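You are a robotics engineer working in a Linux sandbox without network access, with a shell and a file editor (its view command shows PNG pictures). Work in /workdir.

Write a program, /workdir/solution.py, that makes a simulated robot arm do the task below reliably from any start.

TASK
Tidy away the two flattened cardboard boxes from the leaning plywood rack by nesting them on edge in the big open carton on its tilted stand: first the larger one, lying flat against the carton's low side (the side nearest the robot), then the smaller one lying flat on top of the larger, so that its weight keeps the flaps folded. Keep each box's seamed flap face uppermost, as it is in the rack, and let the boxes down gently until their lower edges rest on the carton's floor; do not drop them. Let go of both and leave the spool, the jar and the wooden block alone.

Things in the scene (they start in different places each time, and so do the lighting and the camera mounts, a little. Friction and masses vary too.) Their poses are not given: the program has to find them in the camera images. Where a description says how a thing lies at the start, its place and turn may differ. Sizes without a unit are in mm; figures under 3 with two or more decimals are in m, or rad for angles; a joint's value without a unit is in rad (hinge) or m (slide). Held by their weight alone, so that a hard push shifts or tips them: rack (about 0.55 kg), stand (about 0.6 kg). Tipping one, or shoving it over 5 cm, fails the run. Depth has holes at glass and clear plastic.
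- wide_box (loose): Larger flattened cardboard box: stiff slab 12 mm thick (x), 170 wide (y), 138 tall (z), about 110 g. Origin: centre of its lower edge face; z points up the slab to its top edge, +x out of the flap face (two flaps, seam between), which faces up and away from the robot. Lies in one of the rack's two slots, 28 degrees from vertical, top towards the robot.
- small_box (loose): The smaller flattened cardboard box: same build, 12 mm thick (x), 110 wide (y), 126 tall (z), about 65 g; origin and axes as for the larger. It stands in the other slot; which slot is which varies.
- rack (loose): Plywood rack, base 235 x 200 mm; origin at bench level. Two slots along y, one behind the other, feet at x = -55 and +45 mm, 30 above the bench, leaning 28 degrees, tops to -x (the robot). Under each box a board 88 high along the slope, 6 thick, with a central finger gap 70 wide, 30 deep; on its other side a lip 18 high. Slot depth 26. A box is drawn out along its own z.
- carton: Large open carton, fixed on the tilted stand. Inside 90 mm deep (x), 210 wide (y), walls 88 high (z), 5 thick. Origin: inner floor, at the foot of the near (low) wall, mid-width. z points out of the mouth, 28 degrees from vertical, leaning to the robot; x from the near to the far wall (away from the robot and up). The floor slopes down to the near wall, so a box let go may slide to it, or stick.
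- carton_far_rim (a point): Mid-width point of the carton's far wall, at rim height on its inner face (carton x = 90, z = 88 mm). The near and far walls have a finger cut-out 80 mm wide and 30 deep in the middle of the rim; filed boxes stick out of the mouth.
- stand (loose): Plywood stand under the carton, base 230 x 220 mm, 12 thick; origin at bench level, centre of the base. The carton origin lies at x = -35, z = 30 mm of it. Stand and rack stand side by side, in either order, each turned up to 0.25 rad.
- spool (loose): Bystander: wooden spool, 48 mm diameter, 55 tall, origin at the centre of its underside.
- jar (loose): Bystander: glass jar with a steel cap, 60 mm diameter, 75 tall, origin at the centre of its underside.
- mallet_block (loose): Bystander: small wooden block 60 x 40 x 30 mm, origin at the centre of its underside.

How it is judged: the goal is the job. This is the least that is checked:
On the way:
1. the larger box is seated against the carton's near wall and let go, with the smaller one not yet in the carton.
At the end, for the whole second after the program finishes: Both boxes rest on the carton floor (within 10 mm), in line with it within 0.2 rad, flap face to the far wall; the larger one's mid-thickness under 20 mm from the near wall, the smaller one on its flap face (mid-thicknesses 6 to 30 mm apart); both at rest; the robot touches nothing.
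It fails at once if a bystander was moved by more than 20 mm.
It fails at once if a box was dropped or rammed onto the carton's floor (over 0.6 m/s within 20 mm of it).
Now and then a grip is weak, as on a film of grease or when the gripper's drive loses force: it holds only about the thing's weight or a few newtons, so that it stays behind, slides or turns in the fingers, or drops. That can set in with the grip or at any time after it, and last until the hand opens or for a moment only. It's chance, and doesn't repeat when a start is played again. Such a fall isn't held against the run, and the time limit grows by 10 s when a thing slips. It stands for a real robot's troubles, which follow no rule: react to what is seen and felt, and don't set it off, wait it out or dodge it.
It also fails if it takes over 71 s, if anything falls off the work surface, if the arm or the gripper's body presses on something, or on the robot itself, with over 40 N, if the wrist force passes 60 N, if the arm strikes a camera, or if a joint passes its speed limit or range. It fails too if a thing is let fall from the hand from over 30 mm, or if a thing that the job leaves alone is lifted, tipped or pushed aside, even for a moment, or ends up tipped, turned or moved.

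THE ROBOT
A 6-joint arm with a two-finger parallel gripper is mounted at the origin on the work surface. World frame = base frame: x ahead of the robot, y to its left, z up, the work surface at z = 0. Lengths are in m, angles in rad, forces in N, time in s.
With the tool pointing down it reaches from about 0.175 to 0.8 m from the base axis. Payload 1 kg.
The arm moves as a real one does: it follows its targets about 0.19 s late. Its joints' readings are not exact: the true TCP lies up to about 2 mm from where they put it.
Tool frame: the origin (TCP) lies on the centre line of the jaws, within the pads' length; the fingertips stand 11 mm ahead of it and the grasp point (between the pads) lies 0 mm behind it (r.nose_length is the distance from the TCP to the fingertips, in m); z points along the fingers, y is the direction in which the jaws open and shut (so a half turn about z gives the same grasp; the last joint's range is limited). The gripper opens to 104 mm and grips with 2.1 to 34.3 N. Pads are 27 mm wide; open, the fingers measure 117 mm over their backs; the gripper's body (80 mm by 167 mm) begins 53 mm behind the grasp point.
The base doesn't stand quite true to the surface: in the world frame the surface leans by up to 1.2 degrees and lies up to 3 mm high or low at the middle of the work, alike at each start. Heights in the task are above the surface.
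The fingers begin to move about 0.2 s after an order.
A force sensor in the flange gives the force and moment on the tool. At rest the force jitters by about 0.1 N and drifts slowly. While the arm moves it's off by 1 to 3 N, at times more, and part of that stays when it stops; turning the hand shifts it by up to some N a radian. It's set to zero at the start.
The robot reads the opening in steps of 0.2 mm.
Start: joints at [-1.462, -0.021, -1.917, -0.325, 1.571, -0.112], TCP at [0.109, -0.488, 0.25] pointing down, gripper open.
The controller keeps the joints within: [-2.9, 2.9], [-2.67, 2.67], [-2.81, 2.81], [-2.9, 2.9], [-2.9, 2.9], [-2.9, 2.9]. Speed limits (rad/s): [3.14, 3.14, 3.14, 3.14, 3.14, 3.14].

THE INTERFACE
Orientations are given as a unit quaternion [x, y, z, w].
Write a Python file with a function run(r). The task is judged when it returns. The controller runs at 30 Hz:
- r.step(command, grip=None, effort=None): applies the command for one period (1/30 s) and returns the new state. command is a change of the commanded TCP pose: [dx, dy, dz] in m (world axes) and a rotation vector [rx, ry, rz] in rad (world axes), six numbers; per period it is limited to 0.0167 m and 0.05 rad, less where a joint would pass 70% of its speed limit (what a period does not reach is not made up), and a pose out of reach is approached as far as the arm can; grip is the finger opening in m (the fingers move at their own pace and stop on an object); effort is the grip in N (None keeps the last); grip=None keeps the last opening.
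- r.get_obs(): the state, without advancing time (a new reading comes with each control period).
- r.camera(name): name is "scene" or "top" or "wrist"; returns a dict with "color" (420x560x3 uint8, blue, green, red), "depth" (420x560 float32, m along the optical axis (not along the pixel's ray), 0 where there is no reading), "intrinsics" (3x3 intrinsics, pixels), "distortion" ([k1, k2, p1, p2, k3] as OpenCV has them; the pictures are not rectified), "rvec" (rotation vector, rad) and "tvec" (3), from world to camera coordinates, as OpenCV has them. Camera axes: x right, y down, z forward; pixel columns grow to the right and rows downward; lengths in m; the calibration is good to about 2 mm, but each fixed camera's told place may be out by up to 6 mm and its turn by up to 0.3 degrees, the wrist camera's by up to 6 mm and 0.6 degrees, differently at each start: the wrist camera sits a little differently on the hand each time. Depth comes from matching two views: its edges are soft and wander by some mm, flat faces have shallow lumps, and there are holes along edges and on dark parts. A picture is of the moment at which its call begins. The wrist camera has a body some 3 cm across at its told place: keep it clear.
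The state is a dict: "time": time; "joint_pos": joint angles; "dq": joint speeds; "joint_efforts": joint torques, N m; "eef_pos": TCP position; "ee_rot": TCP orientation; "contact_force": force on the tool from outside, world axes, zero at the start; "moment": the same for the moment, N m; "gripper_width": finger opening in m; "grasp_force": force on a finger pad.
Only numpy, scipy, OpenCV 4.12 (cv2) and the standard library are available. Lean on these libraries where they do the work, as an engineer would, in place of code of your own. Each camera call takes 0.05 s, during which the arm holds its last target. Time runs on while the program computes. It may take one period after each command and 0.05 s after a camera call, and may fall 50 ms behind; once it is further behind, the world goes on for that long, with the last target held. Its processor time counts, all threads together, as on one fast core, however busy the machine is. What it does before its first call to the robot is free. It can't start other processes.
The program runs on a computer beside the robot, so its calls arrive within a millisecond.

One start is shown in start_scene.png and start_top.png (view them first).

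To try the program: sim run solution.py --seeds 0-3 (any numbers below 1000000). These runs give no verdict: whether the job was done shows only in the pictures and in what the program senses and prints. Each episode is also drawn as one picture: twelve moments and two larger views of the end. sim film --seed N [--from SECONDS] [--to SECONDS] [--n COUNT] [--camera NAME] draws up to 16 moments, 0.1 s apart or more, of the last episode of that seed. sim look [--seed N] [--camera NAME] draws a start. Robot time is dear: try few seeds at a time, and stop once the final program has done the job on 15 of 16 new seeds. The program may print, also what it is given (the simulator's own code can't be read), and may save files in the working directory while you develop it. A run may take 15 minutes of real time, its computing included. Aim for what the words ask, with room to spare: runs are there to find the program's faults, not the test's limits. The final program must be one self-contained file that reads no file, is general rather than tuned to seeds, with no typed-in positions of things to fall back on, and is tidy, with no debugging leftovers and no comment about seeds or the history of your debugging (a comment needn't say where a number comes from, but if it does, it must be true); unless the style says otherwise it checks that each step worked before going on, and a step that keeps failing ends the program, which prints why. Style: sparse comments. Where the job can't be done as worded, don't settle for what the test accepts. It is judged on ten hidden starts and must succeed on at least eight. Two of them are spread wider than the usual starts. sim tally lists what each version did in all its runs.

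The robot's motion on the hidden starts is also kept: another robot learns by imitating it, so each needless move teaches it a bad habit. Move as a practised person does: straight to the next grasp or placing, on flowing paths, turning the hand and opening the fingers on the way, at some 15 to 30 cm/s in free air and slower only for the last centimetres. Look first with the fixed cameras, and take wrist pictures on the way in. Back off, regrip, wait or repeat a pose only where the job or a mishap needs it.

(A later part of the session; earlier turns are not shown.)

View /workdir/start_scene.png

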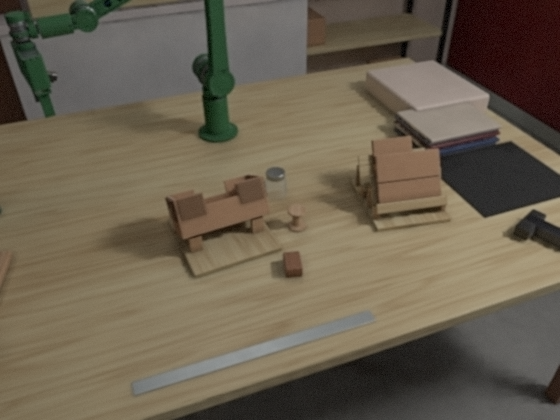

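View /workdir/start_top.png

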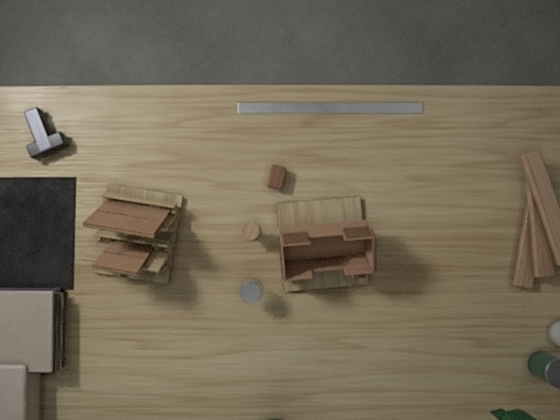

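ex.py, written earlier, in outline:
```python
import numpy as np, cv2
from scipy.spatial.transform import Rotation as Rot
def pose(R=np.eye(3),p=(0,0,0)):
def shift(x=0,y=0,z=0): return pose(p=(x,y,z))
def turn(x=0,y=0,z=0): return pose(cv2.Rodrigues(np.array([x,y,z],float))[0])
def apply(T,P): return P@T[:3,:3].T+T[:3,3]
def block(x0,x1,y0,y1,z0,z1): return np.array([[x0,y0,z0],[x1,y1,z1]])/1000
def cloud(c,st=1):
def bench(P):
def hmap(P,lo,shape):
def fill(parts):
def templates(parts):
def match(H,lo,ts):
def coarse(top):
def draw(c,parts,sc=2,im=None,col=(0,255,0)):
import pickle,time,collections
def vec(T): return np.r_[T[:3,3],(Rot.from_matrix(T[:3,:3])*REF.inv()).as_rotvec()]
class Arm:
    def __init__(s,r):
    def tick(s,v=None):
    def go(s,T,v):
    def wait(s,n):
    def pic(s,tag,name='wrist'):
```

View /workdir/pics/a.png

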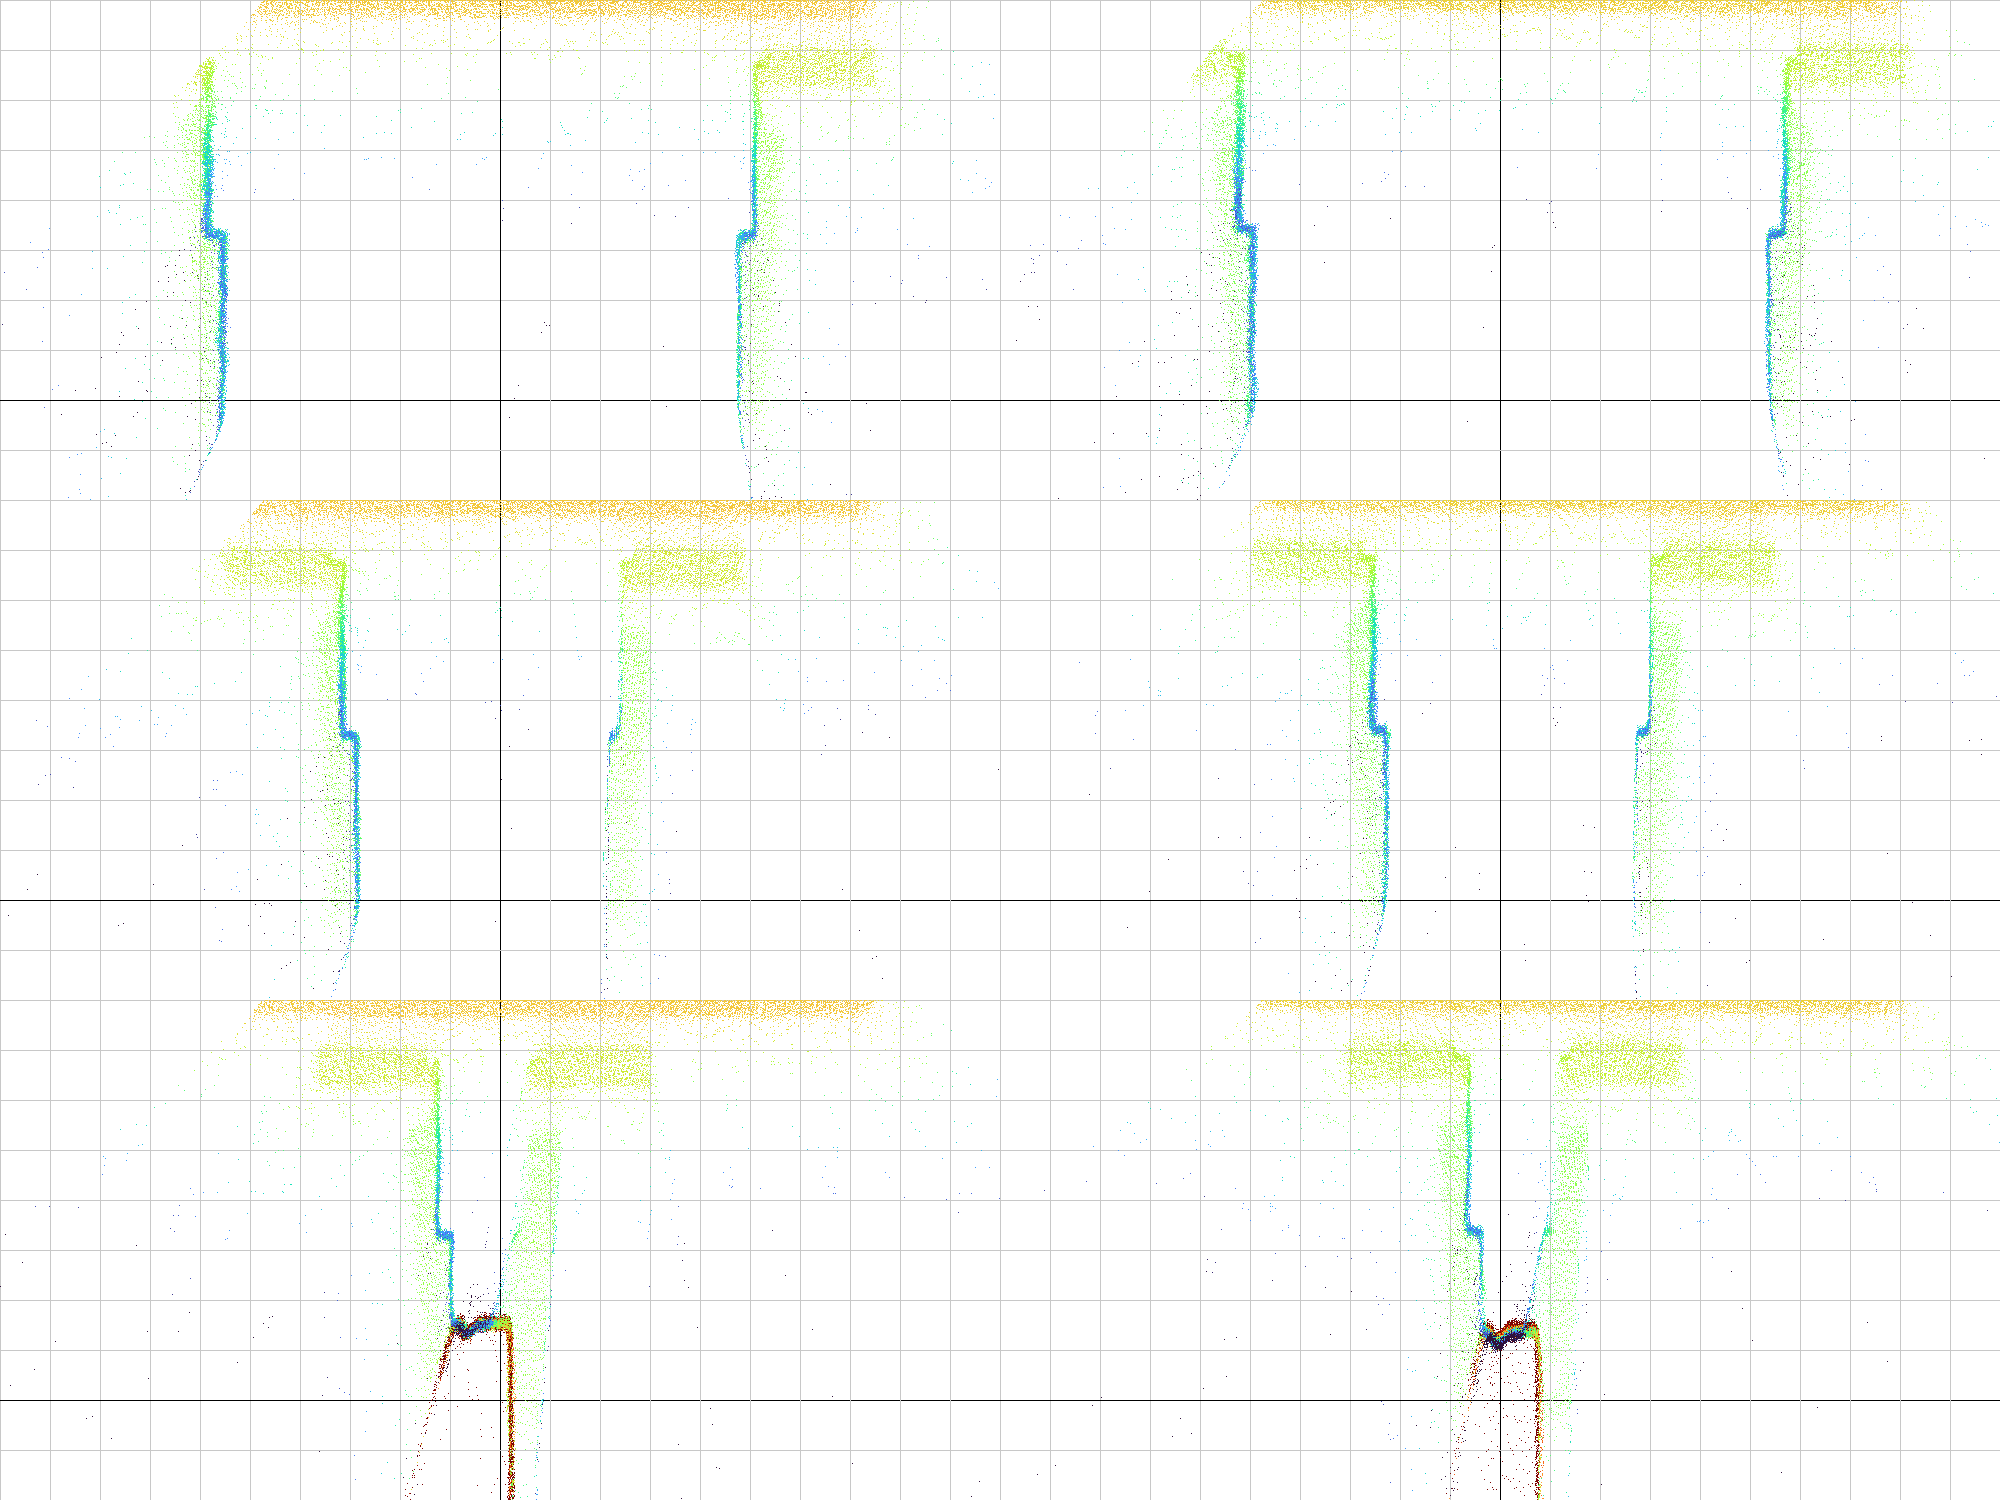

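```bash
cd /workdir; cat > v4.py <<'E'
import pickle,sys,glob
from ex import *
np.set_printoptions(precision=1,suppress=True,linewidth=200)
ims=[];A=[]
for f in sorted(glob.glob('data/g*')):
    d=pickle.load(open(f,'rb'));p=d['wrist'];o=d['obs'];T=pose(Rot.from_quat(o['ee_rot']).as_matrix(),o['eef_pos'])
    PP=apply(inv(T),cloud(p))*1e3;P=PP[PP[:,2]<30]
    out=[]
    for s in(-1,1):
        y0=np.median(P[(abs(P[:,0])<7)&(abs(P[:,2]+15)<10)&(abs(P[:,1]*s-52)<8),1])
        k=(abs(P[:,0])<8)&(abs(P[:,2]+33)<8)&(abs((P[:,1]-y0)*s-1.6)<.6)
        z0=np.median(P[k,2])
        k=(abs(P[:,2]-z0-13)<6)&(abs((P[:,1]-y0)*s-4.5)<1)&(abs(P[:,0]-13)<10)
        out+=[y0,z0,np.median(P[k,0])]
    k=(P[:,2]<-79)&(abs(P[:,1])<50);out+=[np.median(P[k,0])]
    B=bench(apply(T,PP/1e3)+[.3,.3,0]);out+=list(B[:2,2]*1e3)
    A.append(out)
    P=P[(P[:,1]>45)&(P[:,1]<64)]
    im=np.full((600,400,3),255,np.uint8)
    for k in range(-100,101,10):
        cv2.line(im,(150+k*5,0),(150+k*5,600),(200,200,200) if k else (0,0,0));cv2.line(im,(0,500+k*5),(1000,500+k*5),(200,200,200) if k else (0,0,0))
    col=cv2.applyColorMap(np.clip((P[:,1]-45)*12,0,255).astype(np.uint8)[:,None],cv2.COLORMAP_TURBO)[:,0]
    u=(150+P[:,0]*5).astype(int);v=(500+P[:,2]*5).astype(int);k=(u>=0)&(u<400)&(v>=0)&(v<600);im[v[k],u[k]]=col[k];ims.append(im)
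A=np.array(A);print(A,A.mean(0),A.std(0),sep='\n')
cv2.imwrite('pics/a.png',np.hstack(ims[:4]))
E
python3 v4.py
```

View /workdir/pics/a.png

```text
[[-49.6 -35.2   9.4  53.8 -33.6   9.9  20.2  -7.5 -13.3]
 [-51.2 -31.2   8.7  52.7 -30.6   8.5  18.6   5.1  -8.3]
 [-55.5 -33.4  10.8  47.7 -33.   10.9  21.1  -1.4 -12.7]
 [-51.5 -34.   13.   52.1 -33.6  13.4  23.5  -3.4 -13.3]
 [-51.3 -28.6  13.8  51.7 -27.6  14.4  24.5  -1.1 -13. ]
 [-53.7 -32.5  11.9  50.4 -32.8  12.6  23.1   3.5 -15. ]
 [-49.5 -36.5  12.9  53.6 -36.2  13.   23.4  -2.2 -13.4]
 [-50.3 -29.4  17.9  53.5 -29.5  17.3  27.4   1.2  -9. ]]
[-51.6 -32.6  12.3  51.9 -32.1  12.5  22.7  -0.7 -12.2]
[1.9 2.6 2.7 1.9 2.5 2.6 2.6 3.7 2.2]
```

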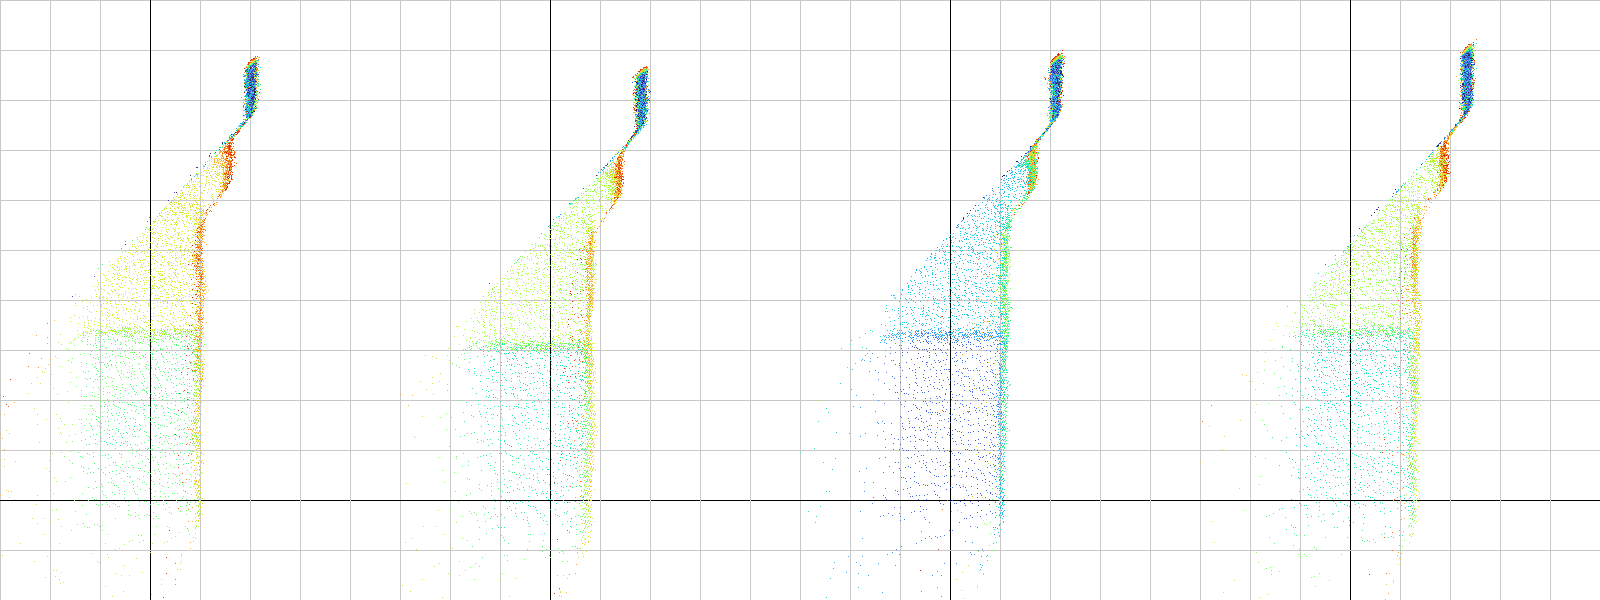

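```bash
cd /workdir; cat > kin.py <<'E'
import pickle,glob
from ex import *
from scipy.optimize import least_squares
np.set_printoptions(precision=3,suppress=True,linewidth=200)
L=[l for f in glob.glob('data/e*') for l in pickle.load(open(f,'rb'))['log'][::6]]
Q=np.array([l['joint_pos'] for l in L]);P=np.array([l['eef_pos'] for l in L]);R=Rot.from_quat([l['ee_rot'] for l in L])
print(Q.min(0),Q.max(0))
q0=Q[0]
def fk(x,Q):
    Rr=Rot.identity(len(Q));p=np.zeros((len(Q),3))
    for i in range(6):
        w=x[6*i:6*i+3];w=w/np.linalg.norm(w);c=x[6*i+3:6*i+6];r=Rot.from_rotvec((Q[:,i]-q0[i])[:,None]*w)
        p=p+Rr.apply(c-r.apply(c));Rr=Rr*r
    return p+Rr.apply(P[0]),Rr*R[0]
def res(x):
    p,r=fk(x,Q);return np.r_[(p-P).ravel(),.3*(r*R.inv()).as_rotvec().ravel(),1e-4*(x-x0)]
best=None;rad=np.array([np.cos(q0[0]),np.sin(q0[0]),0]);t=np.cross([0,0,1],rad)
import itertools
for s in itertools.product((1,-1),repeat=3):
    x0=np.r_[0,0,1,0,0,0,s[0]*t,0,0,.2,-s[0]*t,0,0,.6,s[0]*t,rad*.4+[0,0,.5],s[1]*rad,rad*.5+[0,0,.5],0,0,s[2],P[0]]
    o=least_squares(res,x0,max_nfev=15)
    if best is None or o.cost<best.cost:best=o
x=best.x;print(best.cost)
for r_ in x.reshape(6,6): print(r_[:3]@np.c_[rad,t,[0,0,1]],r_[3:]@np.c_[rad,t,[0,0,1]])
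print(P[0]@np.c_[rad,t,[0,0,1]])
def ik(T,q):
    f=lambda q:(lambda p,r:np.r_[p[0]-T[:3,3],.3*(r*Rot.from_matrix(T[:3,:3]).inv()).as_rotvec()[0]])(*fk(x,q[None]))
    o=least_squares(f,q);return o.x,np.linalg.norm(o.fun)
for X in(.40,.45,.5,.7):
  for Y in(0.35,.1,0,-.1,-.35):
    print(X,Y,*ik(shift(X,Y)@SIR[0]@shift(z=.27)@G,Q[60]))
E
python3 kin.py
```

```text
[-1.46  -0.837 -2.501 -1.354  1.309 -0.112] [ 0.505  0.448 -1.916 -0.225  1.973  2.125]
7.603932318955191e-11
[ 0. -0.  1.] [ 0. -0. -0.]
[-0.  1. -0.] [ 0.    -0.     0.208]
[-0. -1.  0.] [-0.007 -0.     0.56 ]
[-0.  1. -0.] [ 0.336 -0.     0.444]
[ 1.     0.    -0.005] [0.5   0.056 0.443]
[-0.005  0.002 -1.   ] [0.496 0.056 0.249]
[0.496 0.056 0.249]
0.4 0.35 [ 1.073 -0.357 -2.316 -0.636  1.146  2.59 ] 1.95396197729465e-13
0.4 0.1 [ 0.315  1.46  -3.593 -3.95   1.425  1.851] 1.0463098953963713e-12
0.4 0 [-0.455 -1.585 -2.673  0.037  1.779  1.163] 2.947420514043645e-09
0.4 -0.1 [-1.02  -1.372 -2.606  0.066  1.982  0.607] 1.4866407223739058e-08
0.4 -0.35 [-1.374 -0.401 -2.276 -0.408  2.049  0.223] 1.4834172347110691e-09
0.45 0.35 [ 0.96  -0.269 -2.279 -0.734  1.176  2.472] 8.187350575676318e-12
0.45 0.1 [ 0.237 -1.075 -2.67  -0.502  1.461  1.781] 4.0390977004602056e-11
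0.45 0 [-0.321 -1.254 -2.685 -0.328  1.719  1.285] 1.897192067666591e-09
0.45 -0.1 [-0.793 -1.12  -2.628 -0.295  1.912  0.84 ] 3.58063296311687e-08
0.45 -0.35 [-1.246 -0.314 -2.25  -0.533  2.032  0.365] 1.2310637991627833e-12
0.5 0.35 [ 0.862 -0.172 -2.222 -0.812  1.206  2.371] 1.4738696438612962e-10
0.5 0.1 [ 0.188 -0.8   -2.614 -0.724  1.483  1.738] 5.28546008128063e-11
0.5 0 [-0.248 -0.926 -2.643 -0.622  1.687  1.35 ] 2.2046420242725838e-09
0.5 -0.1 [-0.642 -0.843 -2.593 -0.582  1.856  0.987] 2.674757746341347e-15
0.5 -0.35 [-1.13  -0.213 -2.203 -0.642  2.009  0.491] 1.2587364462675362e-08
0.7 0.35 [ 0.586  0.242 -1.831 -0.919  1.308  2.101] 7.172964634839655e-09
0.7 0.1 [ 0.103 -0.037 -2.174 -1.053  1.523  1.661] 1.2111012854096576e-10
0.7 0 [-0.131 -0.072 -2.207 -1.049  1.632  1.455] 3.1199977765463762e-15
0.7 -0.1 [-0.358 -0.049 -2.174 -1.017  1.736  1.252] 3.9952661716254794e-11
0.7 -0.35 [-0.788  0.221 -1.83  -0.839  1.91   0.845] 1.2743007006500681e-08
```

```bash
cd /workdir; sed -i '/^for X in/,$d' kin.py; cat >> kin.py <<'E'
for X,Y in((.42,.38),(.45,.33),(.47,.38),(.5,.4),(.47,.3),(.45,-.35),(.7,.4)):
  for a in(-.3,-.25,.25):
    print(X,Y,a,*[ik(shift(X,Y)@turn(z=a)@SIR[0]@shift(z=z)@G,np.array([np.sign(Y),-.3,-2.2,-.7,1.5,1.5+np.sign(Y)]))[0] for z in(.26,.1)])
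E
python3 kin.py | tail -21
```

```text
0.42 0.38 -0.3 [ 1.114 -0.027 -1.999 -0.484  1.089  2.965] [ 0.965  0.3   -2.152 -1.04   1.107  2.798]
0.42 0.38 -0.25 [ 1.109 -0.059 -2.043 -0.525  1.094  2.903] [ 0.958  0.292 -2.181 -1.09   1.116  2.736]
0.42 0.38 0.25 [ 0.94  -0.356 -2.407 -0.869  1.267  2.201] [ 0.822  0.262 -2.411 -1.522  1.314  2.088]
0.45 0.33 -0.3 [ 1.006 -0.115 -2.108 -0.56   1.101  2.843] [ 0.851  0.268 -2.236 -1.146  1.128  2.674]
0.45 0.33 -0.25 [ 0.997 -0.147 -2.149 -0.599  1.11   2.778] [ 0.842  0.263 -2.263 -1.195  1.141  2.61 ]
0.45 0.33 0.25 [ 0.774 -0.44  -2.475 -0.895  1.334  2.043] [ 0.676  0.245 -2.466 -1.59   1.376  1.952]
0.47 0.38 -0.3 [ 1.025  0.039 -1.955 -0.552  1.098  2.865] [ 0.886  0.372 -2.07  -1.068  1.121  2.711]
0.47 0.38 -0.25 [ 1.018  0.009 -2.    -0.595  1.106  2.802] [ 0.878  0.365 -2.098 -1.117  1.133  2.649]
0.47 0.38 0.25 [ 0.833 -0.248 -2.348 -0.947  1.309  2.098] [ 0.738  0.332 -2.314 -1.514  1.349  2.009]
0.5 0.4 -0.3 [ 0.997  0.128 -1.865 -0.565  1.102  2.834] [ 0.867  0.445 -1.959 -1.04   1.125  2.69 ]
0.5 0.4 -0.25 [ 0.989  0.1   -1.91  -0.611  1.111  2.77 ] [ 0.859  0.438 -1.989 -1.088  1.137  2.628]
0.5 0.4 0.25 [ 0.811 -0.135 -2.261 -0.979  1.318  2.078] [ 0.726  0.397 -2.205 -1.473  1.354  1.998]
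0.47 0.3 -0.3 [ 0.93  -0.158 -2.162 -0.61   1.112  2.759] [ 0.775  0.26  -2.272 -1.21   1.145  2.592]
0.47 0.3 -0.25 [ 0.918 -0.19  -2.202 -0.647  1.124  2.692] [ 0.764  0.256 -2.298 -1.258  1.161  2.527]
0.47 0.3 0.25 [ 0.66  -0.473 -2.502 -0.911  1.382  1.938] [ 0.581  0.243 -2.483 -1.621  1.418  1.865]
0.45 -0.35 -0.3 [-1.119 -0.452 -2.444 -0.769  1.921  0.814] [-0.976  0.222 -2.446 -1.49   1.869  0.954]
0.45 -0.35 -0.25 [-1.145 -0.431 -2.419 -0.739  1.946  0.737] [-0.995  0.218 -2.433 -1.454  1.895  0.887]
0.45 -0.35 0.25 [-1.265 -0.127 -2.066 -0.398  2.059  0.063] [-1.105  0.234 -2.212 -0.989  2.047  0.244]
0.7 0.4 -0.3 [ 0.739  0.466 -1.48  -0.639  1.154  2.554] [ 0.645  0.767 -1.453 -0.951  1.181  2.455]
0.7 0.4 -0.25 [ 0.728  0.442 -1.527 -0.687  1.171  2.49 ] [ 0.636  0.757 -1.483 -0.994  1.199  2.395]
0.7 0.4 0.25 [ 0.548  0.276 -1.84  -1.015  1.433  1.835] [ 0.512  0.695 -1.682 -1.28   1.449  1.803]
```

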